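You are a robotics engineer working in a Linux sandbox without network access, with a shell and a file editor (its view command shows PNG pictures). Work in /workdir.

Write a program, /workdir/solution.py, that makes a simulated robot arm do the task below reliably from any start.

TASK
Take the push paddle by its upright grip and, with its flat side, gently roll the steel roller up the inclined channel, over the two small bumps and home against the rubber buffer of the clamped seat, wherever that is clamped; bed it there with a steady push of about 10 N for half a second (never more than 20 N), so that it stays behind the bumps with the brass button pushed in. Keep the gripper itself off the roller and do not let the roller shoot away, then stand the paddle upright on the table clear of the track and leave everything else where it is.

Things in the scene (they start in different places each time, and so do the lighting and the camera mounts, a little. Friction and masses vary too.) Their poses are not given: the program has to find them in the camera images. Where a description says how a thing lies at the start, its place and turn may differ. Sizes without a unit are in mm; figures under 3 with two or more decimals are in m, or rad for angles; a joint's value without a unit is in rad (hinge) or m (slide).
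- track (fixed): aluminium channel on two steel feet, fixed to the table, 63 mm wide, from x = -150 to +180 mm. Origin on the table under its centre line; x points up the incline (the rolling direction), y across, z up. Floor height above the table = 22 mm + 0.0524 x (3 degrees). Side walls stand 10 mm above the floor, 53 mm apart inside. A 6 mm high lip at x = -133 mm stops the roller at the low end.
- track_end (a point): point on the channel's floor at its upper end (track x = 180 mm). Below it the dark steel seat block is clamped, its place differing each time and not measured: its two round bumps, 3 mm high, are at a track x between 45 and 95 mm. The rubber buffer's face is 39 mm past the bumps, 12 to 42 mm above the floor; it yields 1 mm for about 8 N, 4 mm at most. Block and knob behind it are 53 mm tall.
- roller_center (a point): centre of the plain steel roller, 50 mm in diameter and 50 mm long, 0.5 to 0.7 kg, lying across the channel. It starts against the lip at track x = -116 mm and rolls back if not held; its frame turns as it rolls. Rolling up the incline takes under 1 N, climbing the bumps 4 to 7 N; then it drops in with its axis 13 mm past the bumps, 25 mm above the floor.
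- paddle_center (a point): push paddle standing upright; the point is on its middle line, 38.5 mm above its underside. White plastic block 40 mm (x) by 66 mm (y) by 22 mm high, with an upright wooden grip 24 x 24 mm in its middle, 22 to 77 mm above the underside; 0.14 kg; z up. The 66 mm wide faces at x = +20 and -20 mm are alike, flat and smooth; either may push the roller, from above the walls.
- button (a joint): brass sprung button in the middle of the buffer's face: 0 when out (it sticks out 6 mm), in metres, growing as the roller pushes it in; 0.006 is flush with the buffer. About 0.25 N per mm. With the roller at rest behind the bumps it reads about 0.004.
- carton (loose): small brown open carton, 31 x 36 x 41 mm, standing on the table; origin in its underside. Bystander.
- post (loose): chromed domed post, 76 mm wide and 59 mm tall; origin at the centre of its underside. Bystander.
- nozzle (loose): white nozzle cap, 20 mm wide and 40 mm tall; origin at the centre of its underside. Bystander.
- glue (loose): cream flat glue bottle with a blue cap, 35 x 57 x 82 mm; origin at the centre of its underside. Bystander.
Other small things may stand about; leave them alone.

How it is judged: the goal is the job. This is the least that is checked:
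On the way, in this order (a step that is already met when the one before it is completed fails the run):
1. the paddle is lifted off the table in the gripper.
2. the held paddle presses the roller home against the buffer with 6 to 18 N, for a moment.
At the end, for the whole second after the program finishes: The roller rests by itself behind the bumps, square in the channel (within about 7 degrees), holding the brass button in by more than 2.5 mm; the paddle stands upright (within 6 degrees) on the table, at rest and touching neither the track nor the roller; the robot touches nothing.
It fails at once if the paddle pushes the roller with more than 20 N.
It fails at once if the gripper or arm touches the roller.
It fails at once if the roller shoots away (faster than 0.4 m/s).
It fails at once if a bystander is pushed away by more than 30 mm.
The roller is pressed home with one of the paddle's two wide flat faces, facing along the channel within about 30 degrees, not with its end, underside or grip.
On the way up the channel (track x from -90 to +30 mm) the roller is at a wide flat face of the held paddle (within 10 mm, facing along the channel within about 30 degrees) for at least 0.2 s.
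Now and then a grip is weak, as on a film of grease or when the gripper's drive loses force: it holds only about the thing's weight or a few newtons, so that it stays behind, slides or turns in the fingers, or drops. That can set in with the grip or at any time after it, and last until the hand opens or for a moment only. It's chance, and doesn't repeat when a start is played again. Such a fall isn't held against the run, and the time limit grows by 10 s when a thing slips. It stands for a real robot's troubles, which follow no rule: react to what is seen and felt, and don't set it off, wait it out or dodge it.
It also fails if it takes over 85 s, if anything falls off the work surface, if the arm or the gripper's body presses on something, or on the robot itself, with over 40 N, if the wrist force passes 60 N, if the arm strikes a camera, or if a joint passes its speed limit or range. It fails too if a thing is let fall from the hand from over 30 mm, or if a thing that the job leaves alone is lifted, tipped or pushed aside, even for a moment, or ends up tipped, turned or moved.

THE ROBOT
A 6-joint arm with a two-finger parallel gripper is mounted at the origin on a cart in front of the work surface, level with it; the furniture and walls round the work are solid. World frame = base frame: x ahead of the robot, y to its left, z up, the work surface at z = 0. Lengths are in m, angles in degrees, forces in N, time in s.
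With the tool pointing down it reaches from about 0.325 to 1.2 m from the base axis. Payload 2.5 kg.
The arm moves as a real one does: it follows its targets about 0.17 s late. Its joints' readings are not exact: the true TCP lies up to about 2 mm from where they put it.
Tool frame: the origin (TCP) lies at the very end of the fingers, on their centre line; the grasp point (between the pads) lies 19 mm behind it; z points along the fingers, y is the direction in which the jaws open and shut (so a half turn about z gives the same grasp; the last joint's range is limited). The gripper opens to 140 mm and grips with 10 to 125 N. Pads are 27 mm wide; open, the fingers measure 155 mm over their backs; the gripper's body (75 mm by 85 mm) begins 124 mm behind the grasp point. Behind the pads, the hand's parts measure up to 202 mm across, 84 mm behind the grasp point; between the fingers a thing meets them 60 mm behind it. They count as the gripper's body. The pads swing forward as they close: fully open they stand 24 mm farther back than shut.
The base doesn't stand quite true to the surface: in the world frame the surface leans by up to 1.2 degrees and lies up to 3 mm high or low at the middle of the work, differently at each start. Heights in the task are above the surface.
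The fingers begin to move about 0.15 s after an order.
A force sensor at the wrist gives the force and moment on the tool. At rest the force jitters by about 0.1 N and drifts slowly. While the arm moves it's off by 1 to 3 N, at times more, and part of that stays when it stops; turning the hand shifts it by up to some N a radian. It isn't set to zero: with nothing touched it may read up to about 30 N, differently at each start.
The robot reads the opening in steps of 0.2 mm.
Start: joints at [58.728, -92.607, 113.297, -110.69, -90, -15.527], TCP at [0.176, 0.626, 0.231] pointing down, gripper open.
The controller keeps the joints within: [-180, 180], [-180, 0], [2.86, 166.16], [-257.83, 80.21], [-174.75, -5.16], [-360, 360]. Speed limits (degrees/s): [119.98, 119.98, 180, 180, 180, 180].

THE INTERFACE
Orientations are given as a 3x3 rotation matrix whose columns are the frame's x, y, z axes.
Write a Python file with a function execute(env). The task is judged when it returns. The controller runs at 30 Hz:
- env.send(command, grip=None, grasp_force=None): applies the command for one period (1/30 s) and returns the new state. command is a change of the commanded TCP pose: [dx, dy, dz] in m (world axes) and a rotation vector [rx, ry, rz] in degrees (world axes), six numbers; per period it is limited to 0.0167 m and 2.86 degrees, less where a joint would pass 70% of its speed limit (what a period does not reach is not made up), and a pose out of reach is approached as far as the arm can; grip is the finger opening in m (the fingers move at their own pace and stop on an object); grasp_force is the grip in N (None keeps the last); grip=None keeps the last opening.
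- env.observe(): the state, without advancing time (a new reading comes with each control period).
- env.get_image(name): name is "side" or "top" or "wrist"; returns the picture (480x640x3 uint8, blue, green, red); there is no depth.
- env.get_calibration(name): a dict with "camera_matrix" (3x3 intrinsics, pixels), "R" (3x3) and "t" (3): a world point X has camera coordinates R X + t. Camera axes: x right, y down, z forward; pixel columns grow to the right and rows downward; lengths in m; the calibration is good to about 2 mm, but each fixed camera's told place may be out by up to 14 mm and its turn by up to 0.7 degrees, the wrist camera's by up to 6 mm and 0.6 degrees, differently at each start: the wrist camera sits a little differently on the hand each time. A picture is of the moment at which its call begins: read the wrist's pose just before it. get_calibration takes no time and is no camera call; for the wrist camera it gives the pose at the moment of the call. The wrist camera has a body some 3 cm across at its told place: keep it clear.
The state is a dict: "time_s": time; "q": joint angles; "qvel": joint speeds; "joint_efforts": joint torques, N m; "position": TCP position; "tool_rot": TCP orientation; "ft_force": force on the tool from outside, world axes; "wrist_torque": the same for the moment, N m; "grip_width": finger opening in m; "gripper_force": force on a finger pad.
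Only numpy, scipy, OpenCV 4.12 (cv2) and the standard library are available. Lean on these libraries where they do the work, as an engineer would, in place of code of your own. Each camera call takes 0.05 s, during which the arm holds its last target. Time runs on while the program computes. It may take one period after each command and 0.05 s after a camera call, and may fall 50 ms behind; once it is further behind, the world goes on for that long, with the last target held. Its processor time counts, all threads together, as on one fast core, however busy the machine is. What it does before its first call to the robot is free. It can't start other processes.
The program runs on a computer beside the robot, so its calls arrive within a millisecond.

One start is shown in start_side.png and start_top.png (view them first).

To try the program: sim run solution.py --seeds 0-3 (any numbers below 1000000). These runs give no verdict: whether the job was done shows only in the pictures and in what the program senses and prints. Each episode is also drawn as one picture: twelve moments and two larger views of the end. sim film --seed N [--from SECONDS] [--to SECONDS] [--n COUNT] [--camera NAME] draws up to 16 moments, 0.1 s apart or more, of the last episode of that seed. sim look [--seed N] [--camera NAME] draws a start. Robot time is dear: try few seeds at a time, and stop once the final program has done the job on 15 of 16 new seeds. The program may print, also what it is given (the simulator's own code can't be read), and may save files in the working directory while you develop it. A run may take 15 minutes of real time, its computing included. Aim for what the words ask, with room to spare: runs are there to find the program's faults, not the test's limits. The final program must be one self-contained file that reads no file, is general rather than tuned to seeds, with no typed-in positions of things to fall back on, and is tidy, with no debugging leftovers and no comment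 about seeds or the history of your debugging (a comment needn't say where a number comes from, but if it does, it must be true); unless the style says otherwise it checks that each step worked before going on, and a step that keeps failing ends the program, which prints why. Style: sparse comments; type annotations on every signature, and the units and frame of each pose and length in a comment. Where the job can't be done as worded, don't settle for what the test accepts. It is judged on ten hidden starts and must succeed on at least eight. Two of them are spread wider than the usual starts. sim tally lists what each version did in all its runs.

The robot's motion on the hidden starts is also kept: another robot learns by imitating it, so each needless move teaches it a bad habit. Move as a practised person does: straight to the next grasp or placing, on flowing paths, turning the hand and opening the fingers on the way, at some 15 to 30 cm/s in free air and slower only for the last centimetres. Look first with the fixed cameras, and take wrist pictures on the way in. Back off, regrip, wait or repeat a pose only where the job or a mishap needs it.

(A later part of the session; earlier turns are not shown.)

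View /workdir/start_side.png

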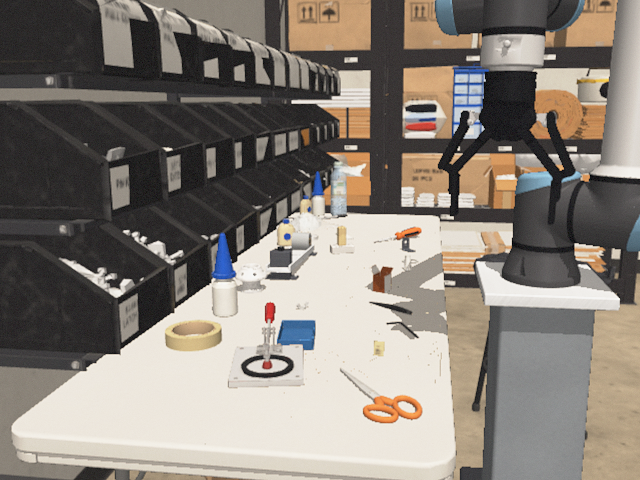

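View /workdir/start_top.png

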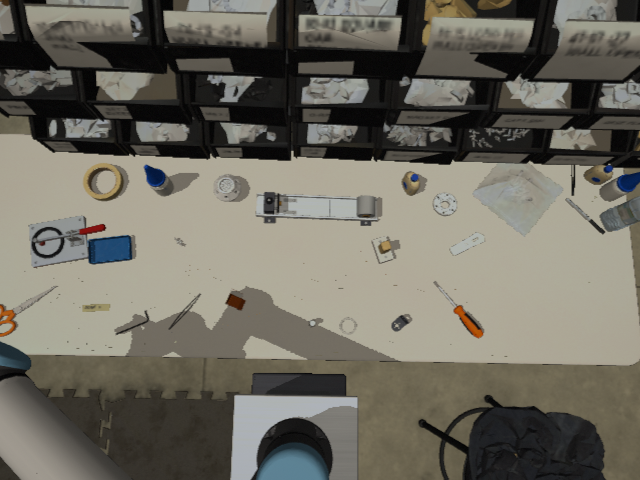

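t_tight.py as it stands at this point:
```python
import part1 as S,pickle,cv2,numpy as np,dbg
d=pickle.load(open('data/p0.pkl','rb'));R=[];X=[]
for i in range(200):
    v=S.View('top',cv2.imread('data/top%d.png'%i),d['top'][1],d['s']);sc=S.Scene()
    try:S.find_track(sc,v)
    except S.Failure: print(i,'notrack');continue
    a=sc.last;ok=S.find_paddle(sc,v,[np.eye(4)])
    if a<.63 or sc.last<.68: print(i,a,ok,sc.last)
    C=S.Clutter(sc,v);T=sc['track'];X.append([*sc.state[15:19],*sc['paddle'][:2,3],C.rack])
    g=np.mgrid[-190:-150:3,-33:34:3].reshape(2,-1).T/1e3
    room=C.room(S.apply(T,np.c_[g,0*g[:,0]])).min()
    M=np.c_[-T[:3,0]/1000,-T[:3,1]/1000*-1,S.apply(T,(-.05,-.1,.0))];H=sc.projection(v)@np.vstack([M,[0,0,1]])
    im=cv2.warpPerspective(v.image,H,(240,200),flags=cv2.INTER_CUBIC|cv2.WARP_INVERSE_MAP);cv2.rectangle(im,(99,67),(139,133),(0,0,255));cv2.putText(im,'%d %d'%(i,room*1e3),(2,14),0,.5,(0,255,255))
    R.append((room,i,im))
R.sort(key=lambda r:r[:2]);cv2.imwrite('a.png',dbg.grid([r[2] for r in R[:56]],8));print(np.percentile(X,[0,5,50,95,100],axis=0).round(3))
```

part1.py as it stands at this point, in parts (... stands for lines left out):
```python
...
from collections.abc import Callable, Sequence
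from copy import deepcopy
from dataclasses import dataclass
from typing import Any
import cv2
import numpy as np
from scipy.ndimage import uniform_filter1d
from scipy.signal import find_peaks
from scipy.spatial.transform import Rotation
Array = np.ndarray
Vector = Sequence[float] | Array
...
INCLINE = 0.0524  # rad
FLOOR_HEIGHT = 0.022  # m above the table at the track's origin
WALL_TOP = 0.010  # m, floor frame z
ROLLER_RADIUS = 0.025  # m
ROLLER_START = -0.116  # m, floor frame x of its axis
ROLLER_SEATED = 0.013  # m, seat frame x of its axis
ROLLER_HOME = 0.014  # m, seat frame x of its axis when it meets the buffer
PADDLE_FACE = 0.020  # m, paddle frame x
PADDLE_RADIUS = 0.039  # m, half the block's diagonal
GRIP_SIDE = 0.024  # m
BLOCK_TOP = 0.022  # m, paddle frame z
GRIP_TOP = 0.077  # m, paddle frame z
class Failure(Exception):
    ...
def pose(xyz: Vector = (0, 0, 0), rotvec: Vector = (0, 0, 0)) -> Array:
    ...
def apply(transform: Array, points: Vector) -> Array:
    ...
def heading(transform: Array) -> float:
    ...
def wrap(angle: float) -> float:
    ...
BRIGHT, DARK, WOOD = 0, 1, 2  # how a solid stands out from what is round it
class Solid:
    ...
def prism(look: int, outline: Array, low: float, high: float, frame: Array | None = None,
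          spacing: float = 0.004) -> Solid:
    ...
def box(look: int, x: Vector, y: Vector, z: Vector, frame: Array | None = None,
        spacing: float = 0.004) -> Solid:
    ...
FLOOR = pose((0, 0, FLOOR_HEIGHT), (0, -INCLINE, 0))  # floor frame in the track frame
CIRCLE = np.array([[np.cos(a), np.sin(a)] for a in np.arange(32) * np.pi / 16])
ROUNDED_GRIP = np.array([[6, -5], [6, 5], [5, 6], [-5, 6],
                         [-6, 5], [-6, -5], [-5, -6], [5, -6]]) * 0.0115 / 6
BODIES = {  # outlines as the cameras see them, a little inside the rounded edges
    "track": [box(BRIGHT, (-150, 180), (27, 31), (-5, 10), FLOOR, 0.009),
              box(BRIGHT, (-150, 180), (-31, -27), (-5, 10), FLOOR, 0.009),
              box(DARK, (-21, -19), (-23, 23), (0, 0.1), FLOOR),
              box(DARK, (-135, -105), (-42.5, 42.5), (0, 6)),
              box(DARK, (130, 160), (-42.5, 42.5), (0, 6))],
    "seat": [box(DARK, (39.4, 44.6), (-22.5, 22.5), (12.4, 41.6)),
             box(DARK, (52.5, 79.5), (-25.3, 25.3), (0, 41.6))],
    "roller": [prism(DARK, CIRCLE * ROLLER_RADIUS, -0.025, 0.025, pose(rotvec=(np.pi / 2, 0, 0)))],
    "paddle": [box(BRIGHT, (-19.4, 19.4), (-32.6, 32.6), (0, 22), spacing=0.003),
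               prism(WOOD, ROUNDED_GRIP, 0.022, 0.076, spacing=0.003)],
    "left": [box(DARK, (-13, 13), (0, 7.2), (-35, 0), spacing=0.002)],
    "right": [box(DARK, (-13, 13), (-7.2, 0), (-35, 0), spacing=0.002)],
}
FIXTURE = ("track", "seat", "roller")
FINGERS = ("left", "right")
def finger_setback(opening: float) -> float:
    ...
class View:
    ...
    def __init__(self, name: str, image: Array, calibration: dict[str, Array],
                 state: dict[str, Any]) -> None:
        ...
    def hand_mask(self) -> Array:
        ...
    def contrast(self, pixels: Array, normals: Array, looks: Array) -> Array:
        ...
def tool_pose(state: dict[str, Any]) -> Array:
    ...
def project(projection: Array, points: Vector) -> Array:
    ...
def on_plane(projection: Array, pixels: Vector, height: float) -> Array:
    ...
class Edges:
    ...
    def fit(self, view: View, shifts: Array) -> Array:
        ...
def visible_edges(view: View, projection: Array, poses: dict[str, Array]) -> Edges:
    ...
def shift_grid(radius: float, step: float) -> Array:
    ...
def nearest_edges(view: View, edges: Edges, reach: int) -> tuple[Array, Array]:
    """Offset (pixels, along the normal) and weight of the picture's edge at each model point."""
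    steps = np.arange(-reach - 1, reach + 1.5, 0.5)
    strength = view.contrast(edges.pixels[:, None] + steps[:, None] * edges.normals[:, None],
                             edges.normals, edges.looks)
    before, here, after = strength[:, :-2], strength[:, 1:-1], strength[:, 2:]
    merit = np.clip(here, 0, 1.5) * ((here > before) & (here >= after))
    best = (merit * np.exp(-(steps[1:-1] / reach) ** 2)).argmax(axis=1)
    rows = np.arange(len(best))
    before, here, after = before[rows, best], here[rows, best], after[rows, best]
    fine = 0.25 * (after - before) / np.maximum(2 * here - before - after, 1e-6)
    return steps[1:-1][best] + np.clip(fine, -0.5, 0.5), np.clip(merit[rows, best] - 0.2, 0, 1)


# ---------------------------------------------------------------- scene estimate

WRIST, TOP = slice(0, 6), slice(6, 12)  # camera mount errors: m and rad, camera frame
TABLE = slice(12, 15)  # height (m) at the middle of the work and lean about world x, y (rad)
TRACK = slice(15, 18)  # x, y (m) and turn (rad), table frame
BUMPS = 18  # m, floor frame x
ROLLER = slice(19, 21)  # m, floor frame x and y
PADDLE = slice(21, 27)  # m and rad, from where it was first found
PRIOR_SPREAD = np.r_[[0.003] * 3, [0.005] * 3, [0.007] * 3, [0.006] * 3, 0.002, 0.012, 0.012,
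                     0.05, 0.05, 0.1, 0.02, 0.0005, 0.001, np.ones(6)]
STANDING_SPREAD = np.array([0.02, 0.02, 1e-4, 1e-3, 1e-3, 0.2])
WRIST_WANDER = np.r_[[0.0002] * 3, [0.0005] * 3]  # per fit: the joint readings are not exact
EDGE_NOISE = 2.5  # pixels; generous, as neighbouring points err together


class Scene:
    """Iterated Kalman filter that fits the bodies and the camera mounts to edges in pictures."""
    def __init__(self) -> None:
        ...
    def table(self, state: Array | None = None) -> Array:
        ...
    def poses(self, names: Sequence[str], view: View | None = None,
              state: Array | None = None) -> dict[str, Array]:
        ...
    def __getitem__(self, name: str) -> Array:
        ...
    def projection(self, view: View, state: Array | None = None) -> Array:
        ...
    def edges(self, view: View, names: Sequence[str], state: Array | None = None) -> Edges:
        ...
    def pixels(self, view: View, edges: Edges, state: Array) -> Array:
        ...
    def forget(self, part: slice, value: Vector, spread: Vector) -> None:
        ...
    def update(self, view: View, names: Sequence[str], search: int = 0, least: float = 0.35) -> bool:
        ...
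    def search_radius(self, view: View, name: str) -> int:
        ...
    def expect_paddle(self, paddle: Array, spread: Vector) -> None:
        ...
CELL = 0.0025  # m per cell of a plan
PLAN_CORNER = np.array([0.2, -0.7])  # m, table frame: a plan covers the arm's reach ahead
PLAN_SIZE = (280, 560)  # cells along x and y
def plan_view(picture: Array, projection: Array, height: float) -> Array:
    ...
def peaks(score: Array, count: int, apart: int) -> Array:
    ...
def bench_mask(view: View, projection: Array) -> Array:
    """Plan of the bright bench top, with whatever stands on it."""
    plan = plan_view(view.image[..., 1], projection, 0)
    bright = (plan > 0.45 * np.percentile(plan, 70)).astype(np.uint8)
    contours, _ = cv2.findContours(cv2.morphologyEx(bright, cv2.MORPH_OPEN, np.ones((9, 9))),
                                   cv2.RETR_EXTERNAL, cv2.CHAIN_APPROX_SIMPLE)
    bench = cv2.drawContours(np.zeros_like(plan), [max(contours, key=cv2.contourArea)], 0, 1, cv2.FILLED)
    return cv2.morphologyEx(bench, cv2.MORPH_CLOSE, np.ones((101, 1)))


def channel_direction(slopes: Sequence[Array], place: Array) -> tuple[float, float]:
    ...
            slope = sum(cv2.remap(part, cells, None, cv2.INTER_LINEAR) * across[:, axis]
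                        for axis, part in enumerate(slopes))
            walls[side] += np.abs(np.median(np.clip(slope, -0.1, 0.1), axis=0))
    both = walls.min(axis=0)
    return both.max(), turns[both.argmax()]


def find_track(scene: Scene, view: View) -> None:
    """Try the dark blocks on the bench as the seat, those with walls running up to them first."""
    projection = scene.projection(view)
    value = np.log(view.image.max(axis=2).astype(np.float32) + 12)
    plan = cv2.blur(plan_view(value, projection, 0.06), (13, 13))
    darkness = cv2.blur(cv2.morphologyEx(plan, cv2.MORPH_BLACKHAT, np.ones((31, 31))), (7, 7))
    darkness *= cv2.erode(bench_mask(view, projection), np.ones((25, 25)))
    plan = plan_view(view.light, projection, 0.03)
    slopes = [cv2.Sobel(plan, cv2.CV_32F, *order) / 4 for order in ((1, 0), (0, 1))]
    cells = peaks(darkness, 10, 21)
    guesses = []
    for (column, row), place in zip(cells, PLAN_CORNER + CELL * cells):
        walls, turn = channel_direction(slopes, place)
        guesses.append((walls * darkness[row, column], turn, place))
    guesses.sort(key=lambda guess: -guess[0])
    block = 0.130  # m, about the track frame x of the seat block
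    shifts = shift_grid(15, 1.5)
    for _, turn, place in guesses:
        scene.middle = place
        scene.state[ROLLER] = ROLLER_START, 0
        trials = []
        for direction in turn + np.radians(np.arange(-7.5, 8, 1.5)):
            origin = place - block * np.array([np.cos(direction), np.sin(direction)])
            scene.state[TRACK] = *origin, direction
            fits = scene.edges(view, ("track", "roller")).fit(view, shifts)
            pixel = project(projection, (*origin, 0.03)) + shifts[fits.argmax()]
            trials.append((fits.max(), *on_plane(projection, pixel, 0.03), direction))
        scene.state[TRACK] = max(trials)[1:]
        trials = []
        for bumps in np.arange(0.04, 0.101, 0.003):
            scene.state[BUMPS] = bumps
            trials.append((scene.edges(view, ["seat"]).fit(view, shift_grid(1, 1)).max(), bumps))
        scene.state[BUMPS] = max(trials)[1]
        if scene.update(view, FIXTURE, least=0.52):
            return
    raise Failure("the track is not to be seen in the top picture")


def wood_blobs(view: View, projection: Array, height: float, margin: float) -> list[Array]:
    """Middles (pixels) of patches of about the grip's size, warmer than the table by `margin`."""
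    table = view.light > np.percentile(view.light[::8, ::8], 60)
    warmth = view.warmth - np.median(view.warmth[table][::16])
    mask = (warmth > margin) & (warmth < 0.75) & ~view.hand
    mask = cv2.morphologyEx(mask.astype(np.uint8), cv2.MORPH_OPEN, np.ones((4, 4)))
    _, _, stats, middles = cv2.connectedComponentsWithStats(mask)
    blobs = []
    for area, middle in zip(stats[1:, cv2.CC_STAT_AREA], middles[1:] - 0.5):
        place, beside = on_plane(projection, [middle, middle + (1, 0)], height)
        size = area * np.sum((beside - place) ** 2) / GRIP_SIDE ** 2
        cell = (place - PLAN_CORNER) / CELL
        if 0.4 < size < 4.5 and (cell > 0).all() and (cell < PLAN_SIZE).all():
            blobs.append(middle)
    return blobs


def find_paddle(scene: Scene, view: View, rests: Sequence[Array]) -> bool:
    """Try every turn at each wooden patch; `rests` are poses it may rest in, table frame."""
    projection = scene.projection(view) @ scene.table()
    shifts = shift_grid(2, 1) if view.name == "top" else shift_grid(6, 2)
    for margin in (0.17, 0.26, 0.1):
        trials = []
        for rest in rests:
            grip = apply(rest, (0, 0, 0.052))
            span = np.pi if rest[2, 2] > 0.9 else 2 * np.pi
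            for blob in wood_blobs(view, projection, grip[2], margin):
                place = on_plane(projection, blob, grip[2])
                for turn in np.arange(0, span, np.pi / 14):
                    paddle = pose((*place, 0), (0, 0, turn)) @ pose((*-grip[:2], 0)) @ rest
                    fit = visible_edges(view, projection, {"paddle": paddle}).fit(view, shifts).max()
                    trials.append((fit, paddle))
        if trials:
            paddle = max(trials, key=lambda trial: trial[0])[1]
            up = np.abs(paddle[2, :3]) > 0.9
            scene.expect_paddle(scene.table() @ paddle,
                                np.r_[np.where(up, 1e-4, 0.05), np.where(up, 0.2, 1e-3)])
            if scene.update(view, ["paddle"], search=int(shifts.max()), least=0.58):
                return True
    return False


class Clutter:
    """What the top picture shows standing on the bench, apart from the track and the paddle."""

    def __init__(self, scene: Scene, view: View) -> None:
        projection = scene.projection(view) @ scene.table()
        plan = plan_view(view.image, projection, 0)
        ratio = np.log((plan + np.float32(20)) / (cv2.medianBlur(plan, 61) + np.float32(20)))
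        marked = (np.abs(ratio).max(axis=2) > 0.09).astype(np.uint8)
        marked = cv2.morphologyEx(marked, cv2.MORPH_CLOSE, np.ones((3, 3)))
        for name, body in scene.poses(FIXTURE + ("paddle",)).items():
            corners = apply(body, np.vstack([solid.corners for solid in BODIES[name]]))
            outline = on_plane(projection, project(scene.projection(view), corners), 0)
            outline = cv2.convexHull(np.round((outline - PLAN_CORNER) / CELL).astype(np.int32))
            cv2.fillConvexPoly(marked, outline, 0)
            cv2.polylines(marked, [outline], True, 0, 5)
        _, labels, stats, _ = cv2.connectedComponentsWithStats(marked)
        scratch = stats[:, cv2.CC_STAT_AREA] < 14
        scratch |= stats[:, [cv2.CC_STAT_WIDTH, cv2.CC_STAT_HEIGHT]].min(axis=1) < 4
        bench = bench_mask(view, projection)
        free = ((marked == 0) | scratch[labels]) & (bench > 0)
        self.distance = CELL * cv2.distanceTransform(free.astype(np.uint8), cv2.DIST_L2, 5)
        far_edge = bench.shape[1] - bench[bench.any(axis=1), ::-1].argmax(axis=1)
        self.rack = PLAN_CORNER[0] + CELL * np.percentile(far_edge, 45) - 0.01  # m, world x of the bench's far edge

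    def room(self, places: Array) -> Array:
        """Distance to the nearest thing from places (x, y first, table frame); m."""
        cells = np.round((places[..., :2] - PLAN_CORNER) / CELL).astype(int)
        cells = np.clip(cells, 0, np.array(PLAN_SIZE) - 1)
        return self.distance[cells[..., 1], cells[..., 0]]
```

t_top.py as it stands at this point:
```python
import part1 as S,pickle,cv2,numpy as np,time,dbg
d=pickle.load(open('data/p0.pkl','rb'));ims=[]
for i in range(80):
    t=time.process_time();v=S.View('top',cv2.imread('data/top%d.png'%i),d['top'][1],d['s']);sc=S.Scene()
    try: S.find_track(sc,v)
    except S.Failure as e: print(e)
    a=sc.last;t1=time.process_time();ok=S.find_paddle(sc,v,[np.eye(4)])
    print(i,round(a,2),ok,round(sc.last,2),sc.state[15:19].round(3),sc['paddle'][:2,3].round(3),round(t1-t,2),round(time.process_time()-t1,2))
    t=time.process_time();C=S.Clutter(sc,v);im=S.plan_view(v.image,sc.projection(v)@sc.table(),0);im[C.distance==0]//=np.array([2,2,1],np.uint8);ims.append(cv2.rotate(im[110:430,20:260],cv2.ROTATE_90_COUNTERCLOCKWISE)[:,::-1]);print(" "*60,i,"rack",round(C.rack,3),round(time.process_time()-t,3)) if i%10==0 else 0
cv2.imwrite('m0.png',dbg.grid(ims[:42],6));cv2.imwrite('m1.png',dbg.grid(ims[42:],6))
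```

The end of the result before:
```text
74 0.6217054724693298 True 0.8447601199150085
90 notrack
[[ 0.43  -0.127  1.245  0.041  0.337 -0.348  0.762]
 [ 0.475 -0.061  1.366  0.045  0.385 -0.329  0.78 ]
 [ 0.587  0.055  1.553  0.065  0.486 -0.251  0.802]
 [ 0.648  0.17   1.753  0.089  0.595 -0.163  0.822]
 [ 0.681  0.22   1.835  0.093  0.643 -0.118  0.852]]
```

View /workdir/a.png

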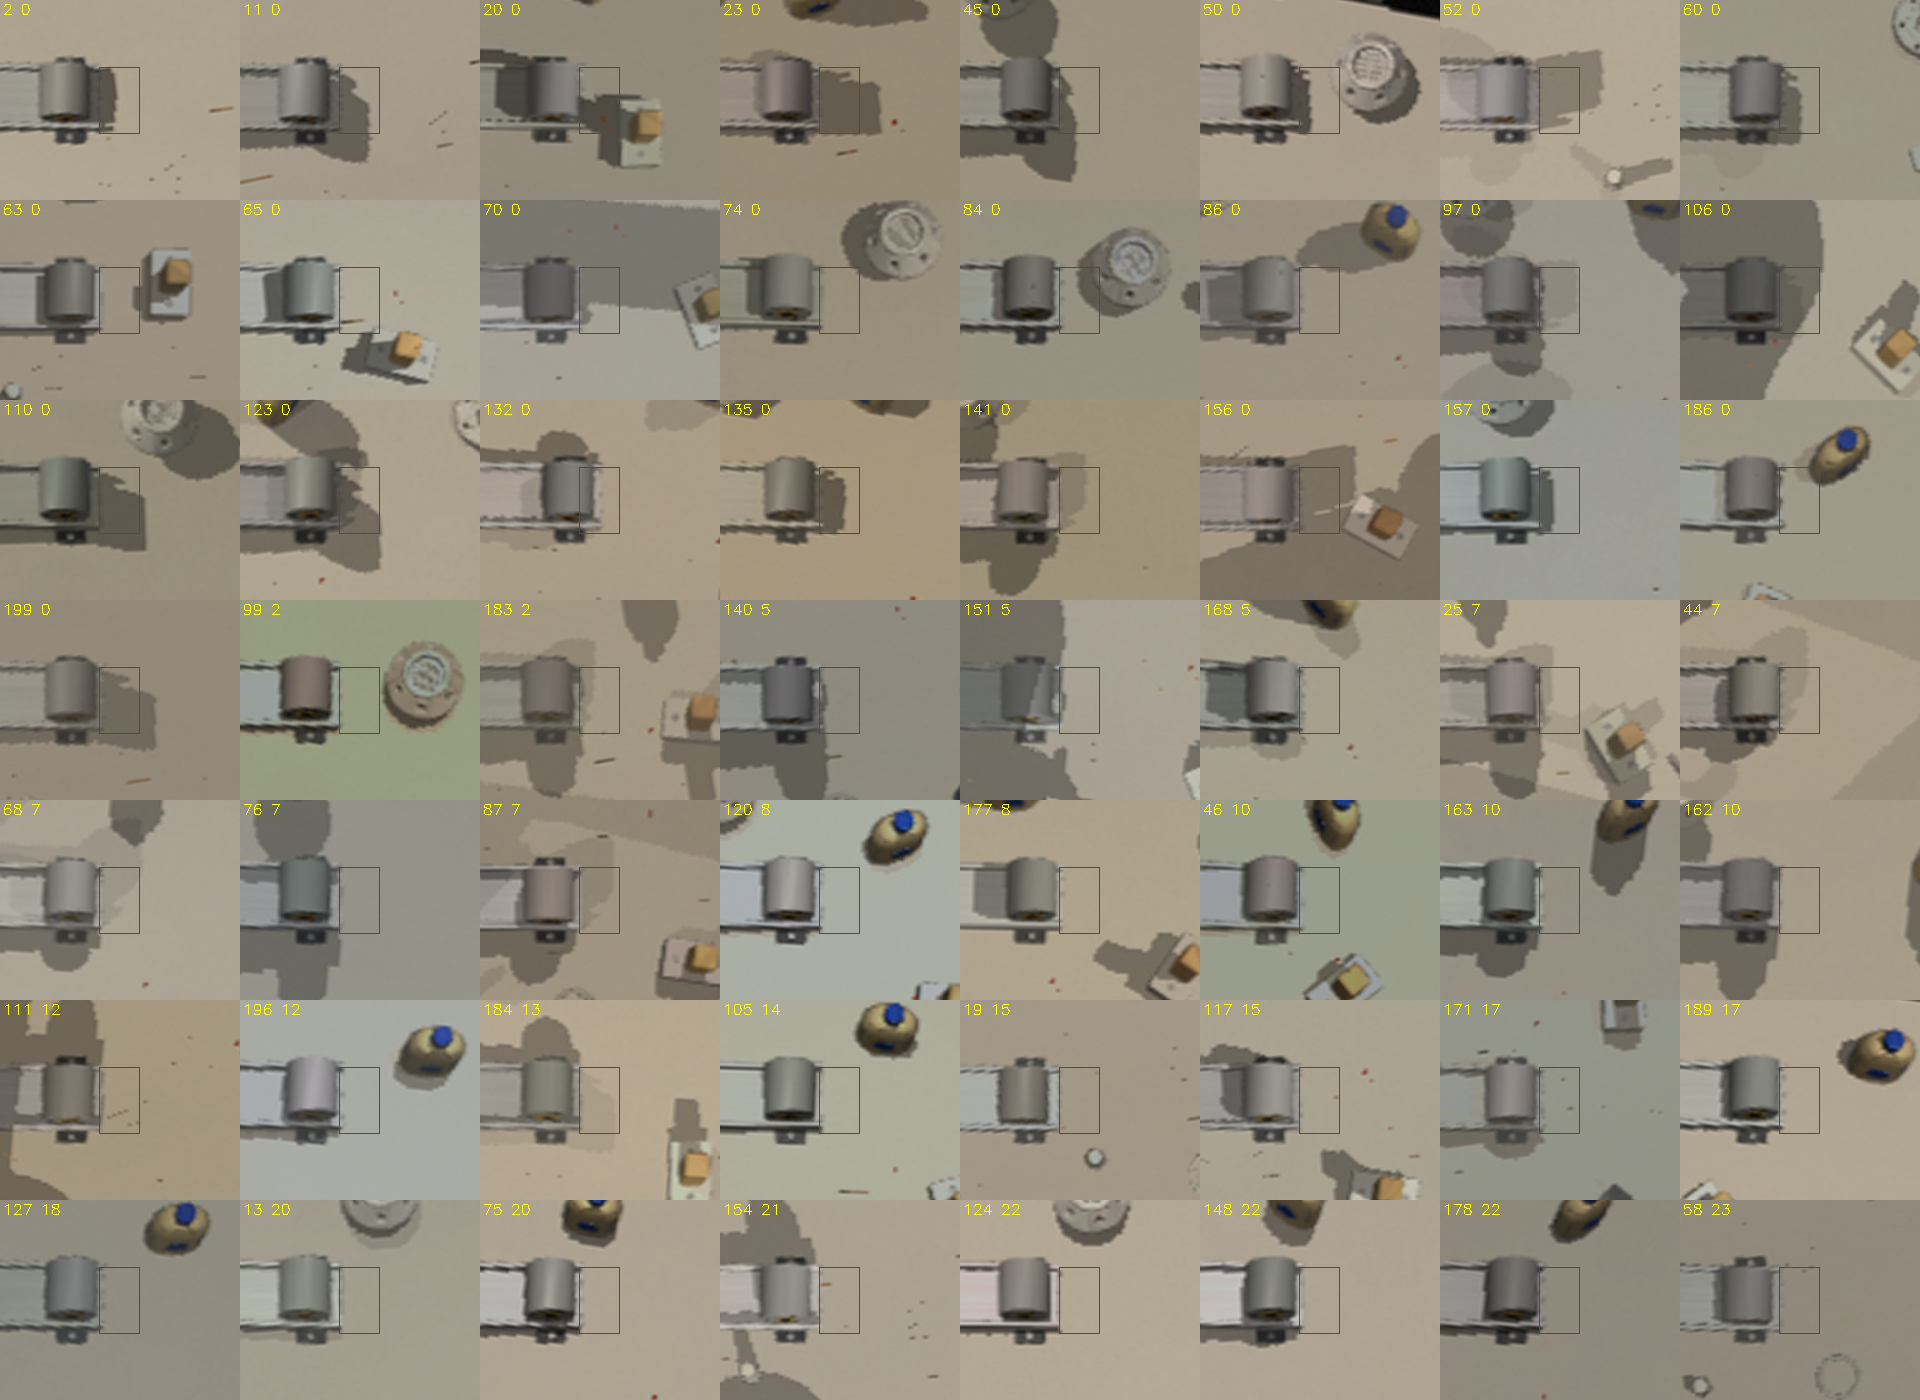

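```bash
cd /workdir; cat > t_90.py <<'E'
import part1 as S,pickle,cv2,numpy as np,dbg
d=pickle.load(open('data/p0.pkl','rb'));ims=[]
for i in (90,132):
    v=S.View('top',cv2.imread('data/top%d.png'%i),d['top'][1],d['s']);sc=S.Scene()
    u=sc.update
    def up(*a,**k):
        r=u(*a,**k);print(i,r,sc.last,sc.state[15:19]);return r
    sc.update=up
    try:S.find_track(sc,v)
    except S.Failure: pass
    ims.append(dbg.draw(S,sc,v,S.FIXTURE,2)[200:800,200:1100]);ims.append(cv2.resize(cv2.cvtColor(S.bench_mask(v,sc.projection(v)).T*255,8)[::-1,::-1],(900,600)))
cv2.imwrite('a.png',dbg.grid(ims,2))
E
python3 t_90.py
```

View /workdir/a.png

```text
90 False 0.2842322885990143 [ 0.82516907 -0.21933393  4.62512252  0.046     ]
90 False 0.28197774291038513 [0.84561622 0.53610568 4.64257581 0.085     ]
90 False 0.33066830039024353 [0.88234963 0.37746702 1.61442956 0.07      ]
90 False 0.29934993386268616 [0.84685308 0.51330639 1.5097098  0.046     ]
90 False 0.26857489347457886 [0.83448628 0.01881066 4.69493569 0.067     ]
90 False 0.31492581963539124 [0.83595826 0.05249011 1.55334303 0.061     ]
90 False 0.3145499527454376 [ 0.8653568  -0.46280448  4.57276264  0.04      ]
90 False 0.3847312927246094 [ 0.8499567  -0.60601149  4.68620904  0.091     ]
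90 False 0.29894259572029114 [0.89221001 0.52059261 3.83972435 0.04      ]
90 False 0.16788768768310547 [0.21158328 0.08715411 4.37204978 0.076     ]
132 True 0.6541993021965027 [0.55609822 0.10979574 1.68519942 0.0717994 ]
```

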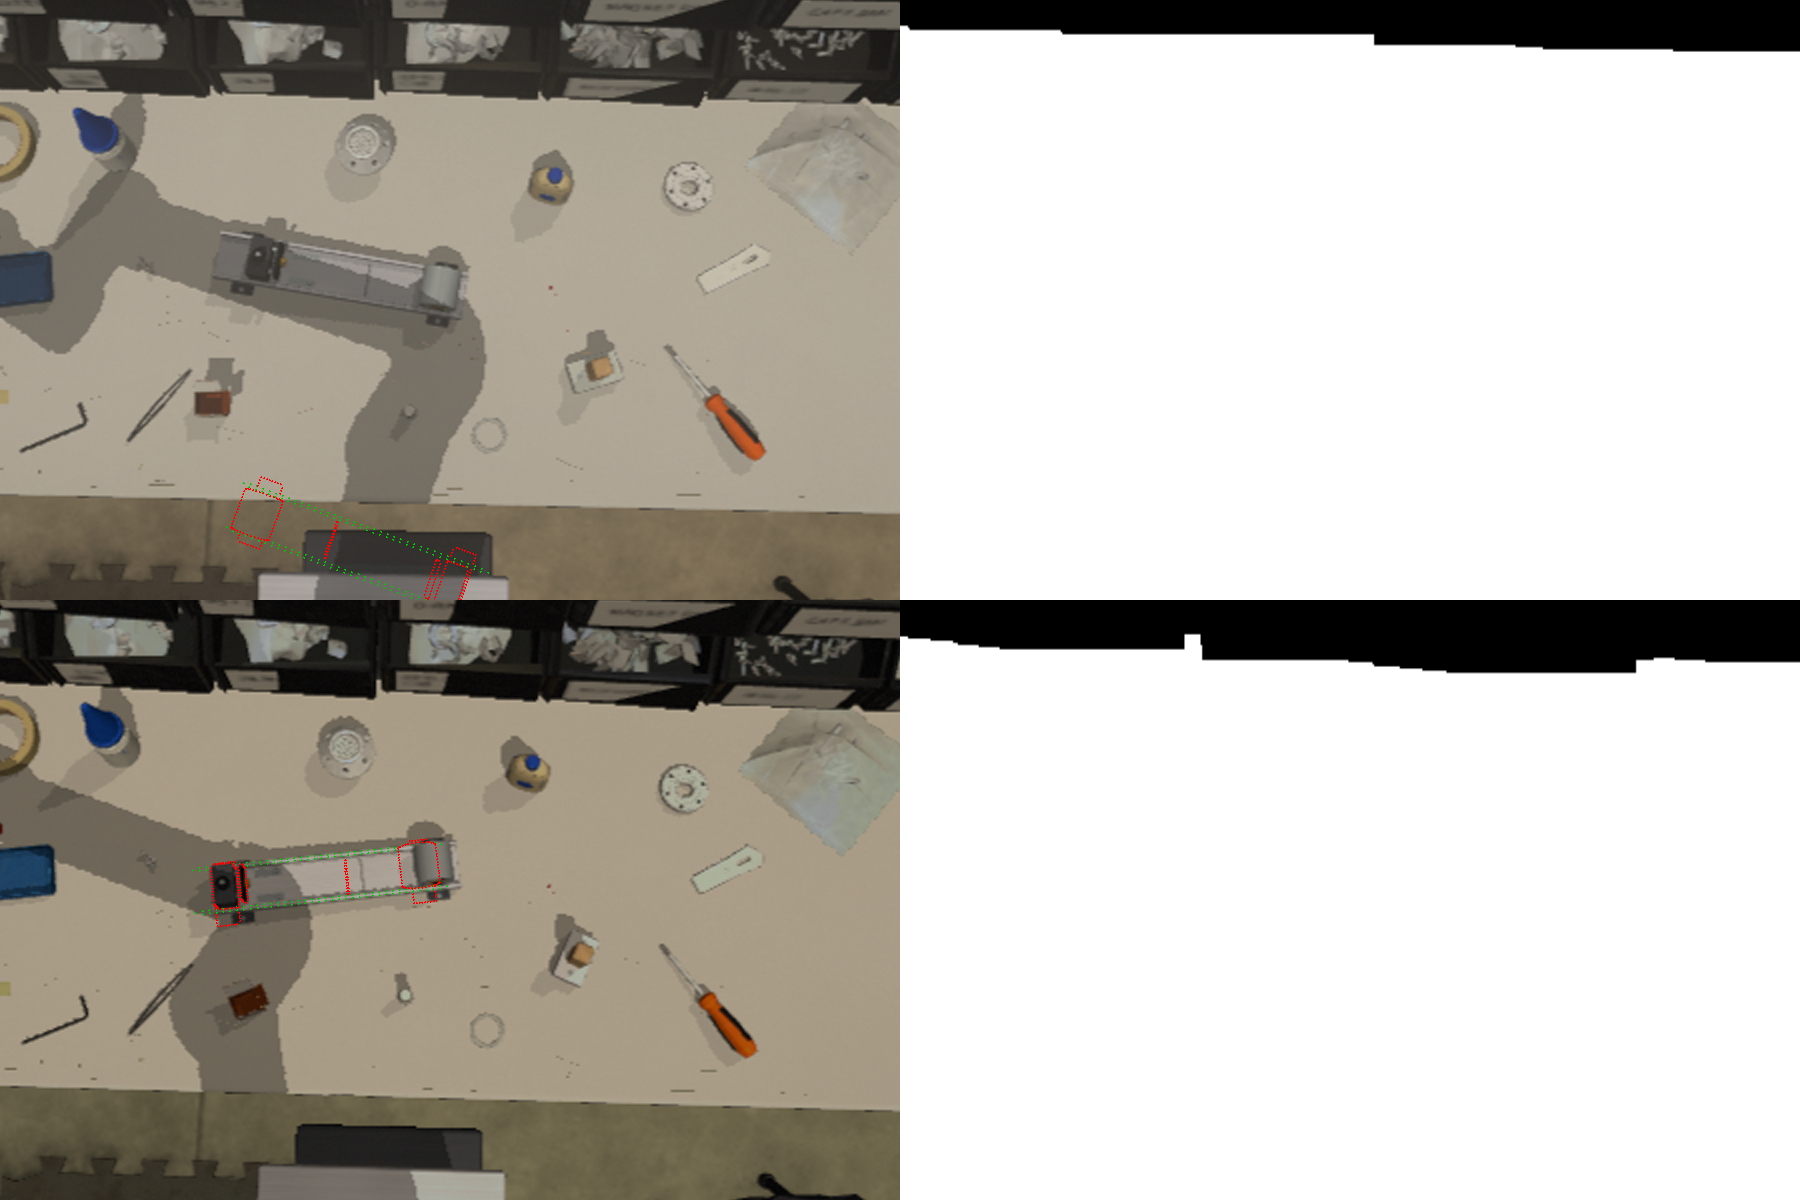

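```bash
cd /workdir; python3 - <<'E'
s=open('part1.py').read()
s=s.replace("    bright = (plan > 0.45 * np.percentile(plan, 70)).astype(np.uint8)\n","    black, table = np.percentile(plan[::4, ::4], (6, 70))\n    bright = (plan > black + 0.4 * (table - black)).astype(np.uint8)\n")
s=s.replace("peaks(darkness, 10, 21)","peaks(darkness, 14, 21)")
a=s.index("    block = 0.130");b=s.index("def wood_blobs")
s=s[:a]+'''    for _, turn, place in guesses:
        scene.middle = place
        if fit_track(scene, view, place, turn):
            return
    raise Failure("the track is not to be seen in the top picture")


'''+s[b:]
s=s.replace("def find_track(",'''def fit_track(scene: Scene, view: View, block: Array, turn: float) -> bool:
    """Fit the track from a rough place of its seat block (m) and direction (rad); table frame."""
    projection = scene.projection(view)
    scene.state[ROLLER] = ROLLER_START, 0
    trials = []
    for direction in turn + np.radians(np.arange(-7.5, 8, 1.5)):
        along = np.array([np.cos(direction), np.sin(direction)])
        offsets = np.mgrid[-0.17:-0.09:0.0015, -0.024:0.025:0.002].reshape(2, -1).T
        origins = block + offsets @ np.array([along, along[::-1] * (-1, 1)])
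        scene.state[TRACK] = *origins.mean(axis=0), direction
        pixels = project(projection, np.insert(origins, 2, 0.03, axis=1))
        fits = scene.edges(view, ("track", "roller")).fit(view, pixels - pixels.mean(axis=0))
        trials.append((fits.max(), *origins[fits.argmax()], direction))
    scene.state[TRACK] = max(trials)[1:]
    trials = []
    for bumps in np.arange(0.04, 0.101, 0.003):
        scene.state[BUMPS] = bumps
        trials.append((scene.edges(view, ["seat"]).fit(view, shift_grid(1, 1)).max(), bumps))
    scene.state[BUMPS] = max(trials)[1]
    return scene.update(view, FIXTURE, least=0.5)


def find_track(''')
s=s.replace("        self.distance = CELL * cv2.distanceTransform(free.astype(np.uint8), cv2.DIST_L2, 5)\n","""        outside, inside = (cv2.distanceTransform(part.astype(np.uint8), cv2.DIST_L2, 5)
                           for part in (free, ~free))
        self.distance = CELL * (outside - inside)
""").replace("(x, y first, table frame); m.","(x, y first, table frame), negative in it; m.")
# paddle search with leaning poses
a=s.index("def find_paddle");b=s.index("class Clutter")
s=s[:a]+'''def find_paddle(scene: Scene, view: View, rests: Sequence[Array], spread: Vector) -> bool:
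    """Try every turn of each resting pose (table frame) at each wooden patch, and refine the best.

    `spread` (m and rad, paddle frame) is how far the true pose may lie from that one.
    """
    projection = scene.projection(view) @ scene.table()
    shifts = shift_grid(2, 1) if view.name == "top" else shift_grid(6, 2)
    for margin in (0.17, 0.26, 0.1):
        trials = []
        for blob in wood_blobs(view, projection, 0.052, margin):
            for rest in rests:
                grip = apply(rest, (0, 0, 0.052))
                place = on_plane(projection, blob, grip[2])
                for turn in np.arange(0, np.pi if rest[2, 2] == 1 else 2 * np.pi, np.pi / 14):
                    paddle = pose((*place, 0), (0, 0, turn)) @ pose((*-grip[:2], 0)) @ rest
                    fit = visible_edges(view, projection, {"paddle": paddle}).fit(view, shifts).max()
                    trials.append((fit, paddle))
        if trials:
            scene.expect_paddle(scene.table() @ max(trials, key=lambda trial: trial[0])[1], spread)
            if scene.update(view, ["paddle"], search=int(shifts.max()), least=0.58):
                return True
    return False


'''+s[b:]
s=s.replace("STANDING_SPREAD = np.array([0.02, 0.02, 1e-4, 1e-3, 1e-3, 0.2])","STANDING_SPREAD = (0.03, 0.03, 1e-4, 1e-3, 1e-3, 0.2)  # m and rad, paddle frame\nLOOSE_SPREAD = (0.02, 0.02, 0.008, 0.1, 0.1, 0.2)")
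open('part1.py','w').write(s)
E
sed -i 's/\[np.eye(4)\])/[np.eye(4)],S.STANDING_SPREAD)/' t_*.py
sed -i 's/R.sort(key=lambda r:r\[:2\]);cv2.imwrite(.a.png.,dbg.grid(\[r\[2\] for r in R\[:56\]\],8))/cv2.imwrite("a.png",dbg.grid([r[2][50:160,:130].copy() for r in R],15))/' t_tight.py; python3 t_tight.py;OMP_NUM_THREADS=1 python3 t_top.py | awk '$(NF-1)>0.45 && !/rack/'
```

View /workdir/a.png

```text
24 0.5434377193450928 True 0.8024722337722778
74 0.6219408512115479 True 0.8447220325469971
75 0.5531722903251648 True 0.9882169961929321
197 0.61736661195755 True 0.8681163787841797
[[ 0.43  -0.127  1.245  0.041  0.336 -0.348  0.762]
 [ 0.475 -0.06   1.366  0.045  0.385 -0.329  0.779]
 [ 0.586  0.056  1.552  0.065  0.486 -0.25   0.8  ]
 [ 0.648  0.17   1.76   0.09   0.595 -0.164  0.818]
 [ 0.681  0.22   1.835  0.093  0.643 -0.118  0.825]]
0 0.77 True 0.87 [ 0.583 -0.038  1.366  0.073] [ 0.524 -0.326] 0.46 0.08
1 0.73 True 0.88 [0.589 0.09  1.763 0.073] [ 0.484 -0.164] 0.46 0.15
2 0.68 True 0.95 [0.582 0.11  1.432 0.056] [ 0.555 -0.311] 0.46 0.09
4 0.74 True 0.92 [0.53  0.145 1.469 0.089] [ 0.435 -0.264] 0.46 0.06
6 0.69 True 0.78 [0.653 0.157 1.528 0.061] [ 0.595 -0.154] 0.46 0.08
7 0.75 True 0.97 [0.604 0.086 1.469 0.087] [ 0.536 -0.188] 0.46 0.08
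8 0.69 True 0.95 [0.587 0.2   1.78  0.049] [ 0.537 -0.256] 0.47 0.08
9 0.7 True 0.84 [ 0.546 -0.065  1.595  0.042] [ 0.434 -0.273] 0.46 0.06
10 0.73 True 0.87 [0.495 0.105 1.451 0.063] [ 0.425 -0.277] 0.46 0.08
14 0.73 True 0.97 [0.589 0.015 1.708 0.068] [ 0.446 -0.295] 0.46 0.11
17 0.72 True 0.86 [0.546 0.037 1.531 0.084] [ 0.491 -0.291] 0.48 0.07
18 0.72 True 0.93 [ 0.475 -0.018  1.339  0.064] [ 0.397 -0.283] 0.5 0.16
19 0.69 True 0.98 [0.472 0.171 1.394 0.057] [ 0.532 -0.203] 0.49 0.08
20 0.71 True 0.95 [ 0.563 -0.011  1.593  0.076] [ 0.532 -0.22 ] 0.49 0.17
21 0.68 True 0.9 [0.603 0.166 1.377 0.089] [ 0.375 -0.256] 0.54 0.09
22 0.7 True 0.91 [0.595 0.062 1.614 0.044] [ 0.558 -0.234] 0.5 0.08
23 0.76 True 0.91 [0.611 0.038 1.382 0.078] [ 0.542 -0.295] 0.47 0.11
24 0.54 True 0.8 [ 0.56  -0.047  1.635  0.08 ] [ 0.443 -0.211] 2.98 0.07
25 0.7 True 0.83 [ 0.548 -0.059  1.491  0.047] [ 0.482 -0.28 ] 0.49 0.08
26 0.73 True 0.96 [ 0.634 -0.027  1.602  0.07 ] [ 0.486 -0.195] 0.48 0.08
27 0.69 True 0.86 [ 0.627 -0.004  1.473  0.055] [ 0.424 -0.167] 0.58 0.12
28 0.75 True 0.96 [0.567 0.033 1.463 0.071] [ 0.511 -0.196] 0.48 0.07
29 0.68 True 0.98 [0.633 0.128 1.453 0.044] [ 0.455 -0.157] 0.49 0.07
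30 0.69 True 0.92 [0.585 0.055 1.584 0.062] [ 0.505 -0.274] 0.46 0.11
31 0.71 True 0.96 [0.614 0.041 1.633 0.09 ] [ 0.518 -0.224] 0.48 0.08
32 0.74 True 0.8 [0.617 0.114 1.497 0.084] [ 0.518 -0.294] 0.49 0.07
33 0.74 True 0.77 [ 0.539 -0.033  1.364  0.053] [ 0.403 -0.232] 0.5 0.08
34 0.74 True 0.94 [0.467 0.079 1.655 0.071] [ 0.502 -0.282] 0.49 0.09
35 0.73 True 0.85 [ 0.548 -0.049  1.738  0.084] [ 0.43  -0.219] 0.5 0.08
36 0.71 True 0.93 [ 0.495 -0.002  1.479  0.055] [ 0.447 -0.219] 0.49 0.08
37 0.73 True 0.88 [0.573 0.135 1.63  0.053] [ 0.472 -0.283] 0.49 0.08
38 0.73 True 0.75 [ 0.576 -0.013  1.517  0.067] [ 0.477 -0.277] 0.49 0.11
39 0.74 True 0.98 [0.571 0.098 1.508 0.09 ] [ 0.407 -0.269] 0.49 0.08
40 0.71 True 0.91 [0.612 0.035 1.245 0.076] [ 0.412 -0.289] 0.48 0.08
41 0.73 True 0.95 [ 0.599 -0.018  1.689  0.059] [ 0.521 -0.328] 0.48 0.13
42 0.68 True 0.85 [0.535 0.125 1.57  0.049] [ 0.437 -0.216] 0.48 0.1
43 0.76 True 0.94 [ 0.536 -0.022  1.722  0.064] [ 0.402 -0.293] 0.48 0.06
44 0.76 True 0.9 [ 0.55  -0.083  1.766  0.079] [ 0.43  -0.147] 0.48 0.07
45 0.69 True 0.79 [0.596 0.148 1.713 0.064] [ 0.471 -0.192] 0.47 0.12
46 0.75 True 0.98 [ 0.607 -0.022  1.629  0.071] [ 0.526 -0.22 ] 0.48 0.09
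47 0.7 True 0.91 [0.64  0.075 1.442 0.072] [ 0.586 -0.2  ] 0.48 0.07
48 0.71 True 1.0 [ 0.526 -0.065  1.76   0.071] [ 0.387 -0.286] 0.48 0.07
49 0.76 True 0.92 [0.57  0.069 1.575 0.069] [ 0.499 -0.262] 0.5 0.08
50 0.67 True 0.86 [0.677 0.155 1.739 0.064] [ 0.479 -0.305] 0.47 0.12
51 0.72 True 0.84 [ 0.681 -0.06   1.431  0.064] [ 0.545 -0.118] 0.51 0.07
52 0.75 True 0.98 [0.516 0.167 1.375 0.056] [ 0.501 -0.208] 0.47 0.07
53 0.77 True 0.98 [0.554 0.088 1.578 0.093] [ 0.373 -0.232] 0.48 0.14
54 0.75 True 0.9 [0.481 0.008 1.644 0.087] [ 0.442 -0.286] 0.48 0.09
56 0.72 True 0.99 [0.512 0.17  1.428 0.074] [ 0.489 -0.178] 0.46 0.08
57 0.69 True 0.89 [0.503 0.132 1.425 0.058] [ 0.36  -0.292] 0.47 0.08
58 0.67 True 0.91 [0.458 0.102 1.441 0.07 ] [ 0.636 -0.186] 0.5 0.1
59 0.72 True 0.92 [0.477 0.037 1.647 0.048] [ 0.643 -0.244] 0.5 0.07
60 0.71 True 0.94 [ 0.56  -0.127  1.752  0.066] [ 0.399 -0.248] 0.52 0.09
61 0.7 True 0.94 [0.567 0.151 1.669 0.055] [ 0.463 -0.282] 0.47 0.08
62 0.74 True 0.77 [ 0.66  -0.038  1.438  0.085] [ 0.535 -0.217] 0.46 0.06
63 0.71 True 0.95 [ 0.528 -0.008  1.562  0.063] [ 0.54  -0.226] 0.48 0.07
64 0.71 True 0.81 [0.575 0.087 1.402 0.051] [ 0.491 -0.335] 0.5 0.07
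65 0.72 True 0.9 [0.56  0.015 1.465 0.051] [ 0.481 -0.188] 0.52 0.09
66 0.73 True 0.92 [ 0.526 -0.03   1.623  0.064] [ 0.421 -0.28 ] 0.49 0.08
67 0.67 True 0.94 [ 0.449 -0.049  1.475  0.046] [ 0.564 -0.299] 0.49 0.06
68 0.74 True 0.94 [0.586 0.013 1.637 0.089] [ 0.422 -0.281] 0.48 0.07
69 0.69 True 0.95 [0.549 0.054 1.669 0.042] [ 0.518 -0.26 ] 0.59 0.13
70 0.79 True 0.94 [0.502 0.015 1.511 0.064] [ 0.474 -0.257] 0.68 0.14
71 0.69 True 0.86 [0.558 0.13  1.607 0.072] [ 0.401 -0.189] 0.69 0.13
72 0.7 True 0.77 [ 0.599 -0.024  1.404  0.057] [ 0.419 -0.24 ] 0.61 0.13
73 0.71 True 0.85 [ 0.562 -0.046  1.835  0.083] [ 0.431 -0.243] 0.92 0.08
74 0.62 True 0.84 [0.672 0.141 1.59  0.093] [ 0.576 -0.269] 0.48 0.14
75 0.55 True 0.99 [0.6   0.049 1.768 0.081] [ 0.513 -0.306] 1.55 0.08
76 0.66 True 0.96 [0.609 0.202 1.654 0.057] [ 0.483 -0.338] 0.49 0.07
77 0.69 True 0.93 [0.641 0.167 1.501 0.062] [ 0.475 -0.19 ] 0.6 0.09
78 0.78 True 0.75 [0.607 0.03  1.69  0.073] [ 0.555 -0.181] 0.47 0.06
79 0.77 True 0.96 [0.549 0.003 1.35  0.049] [ 0.423 -0.235] 0.72 0.15
```

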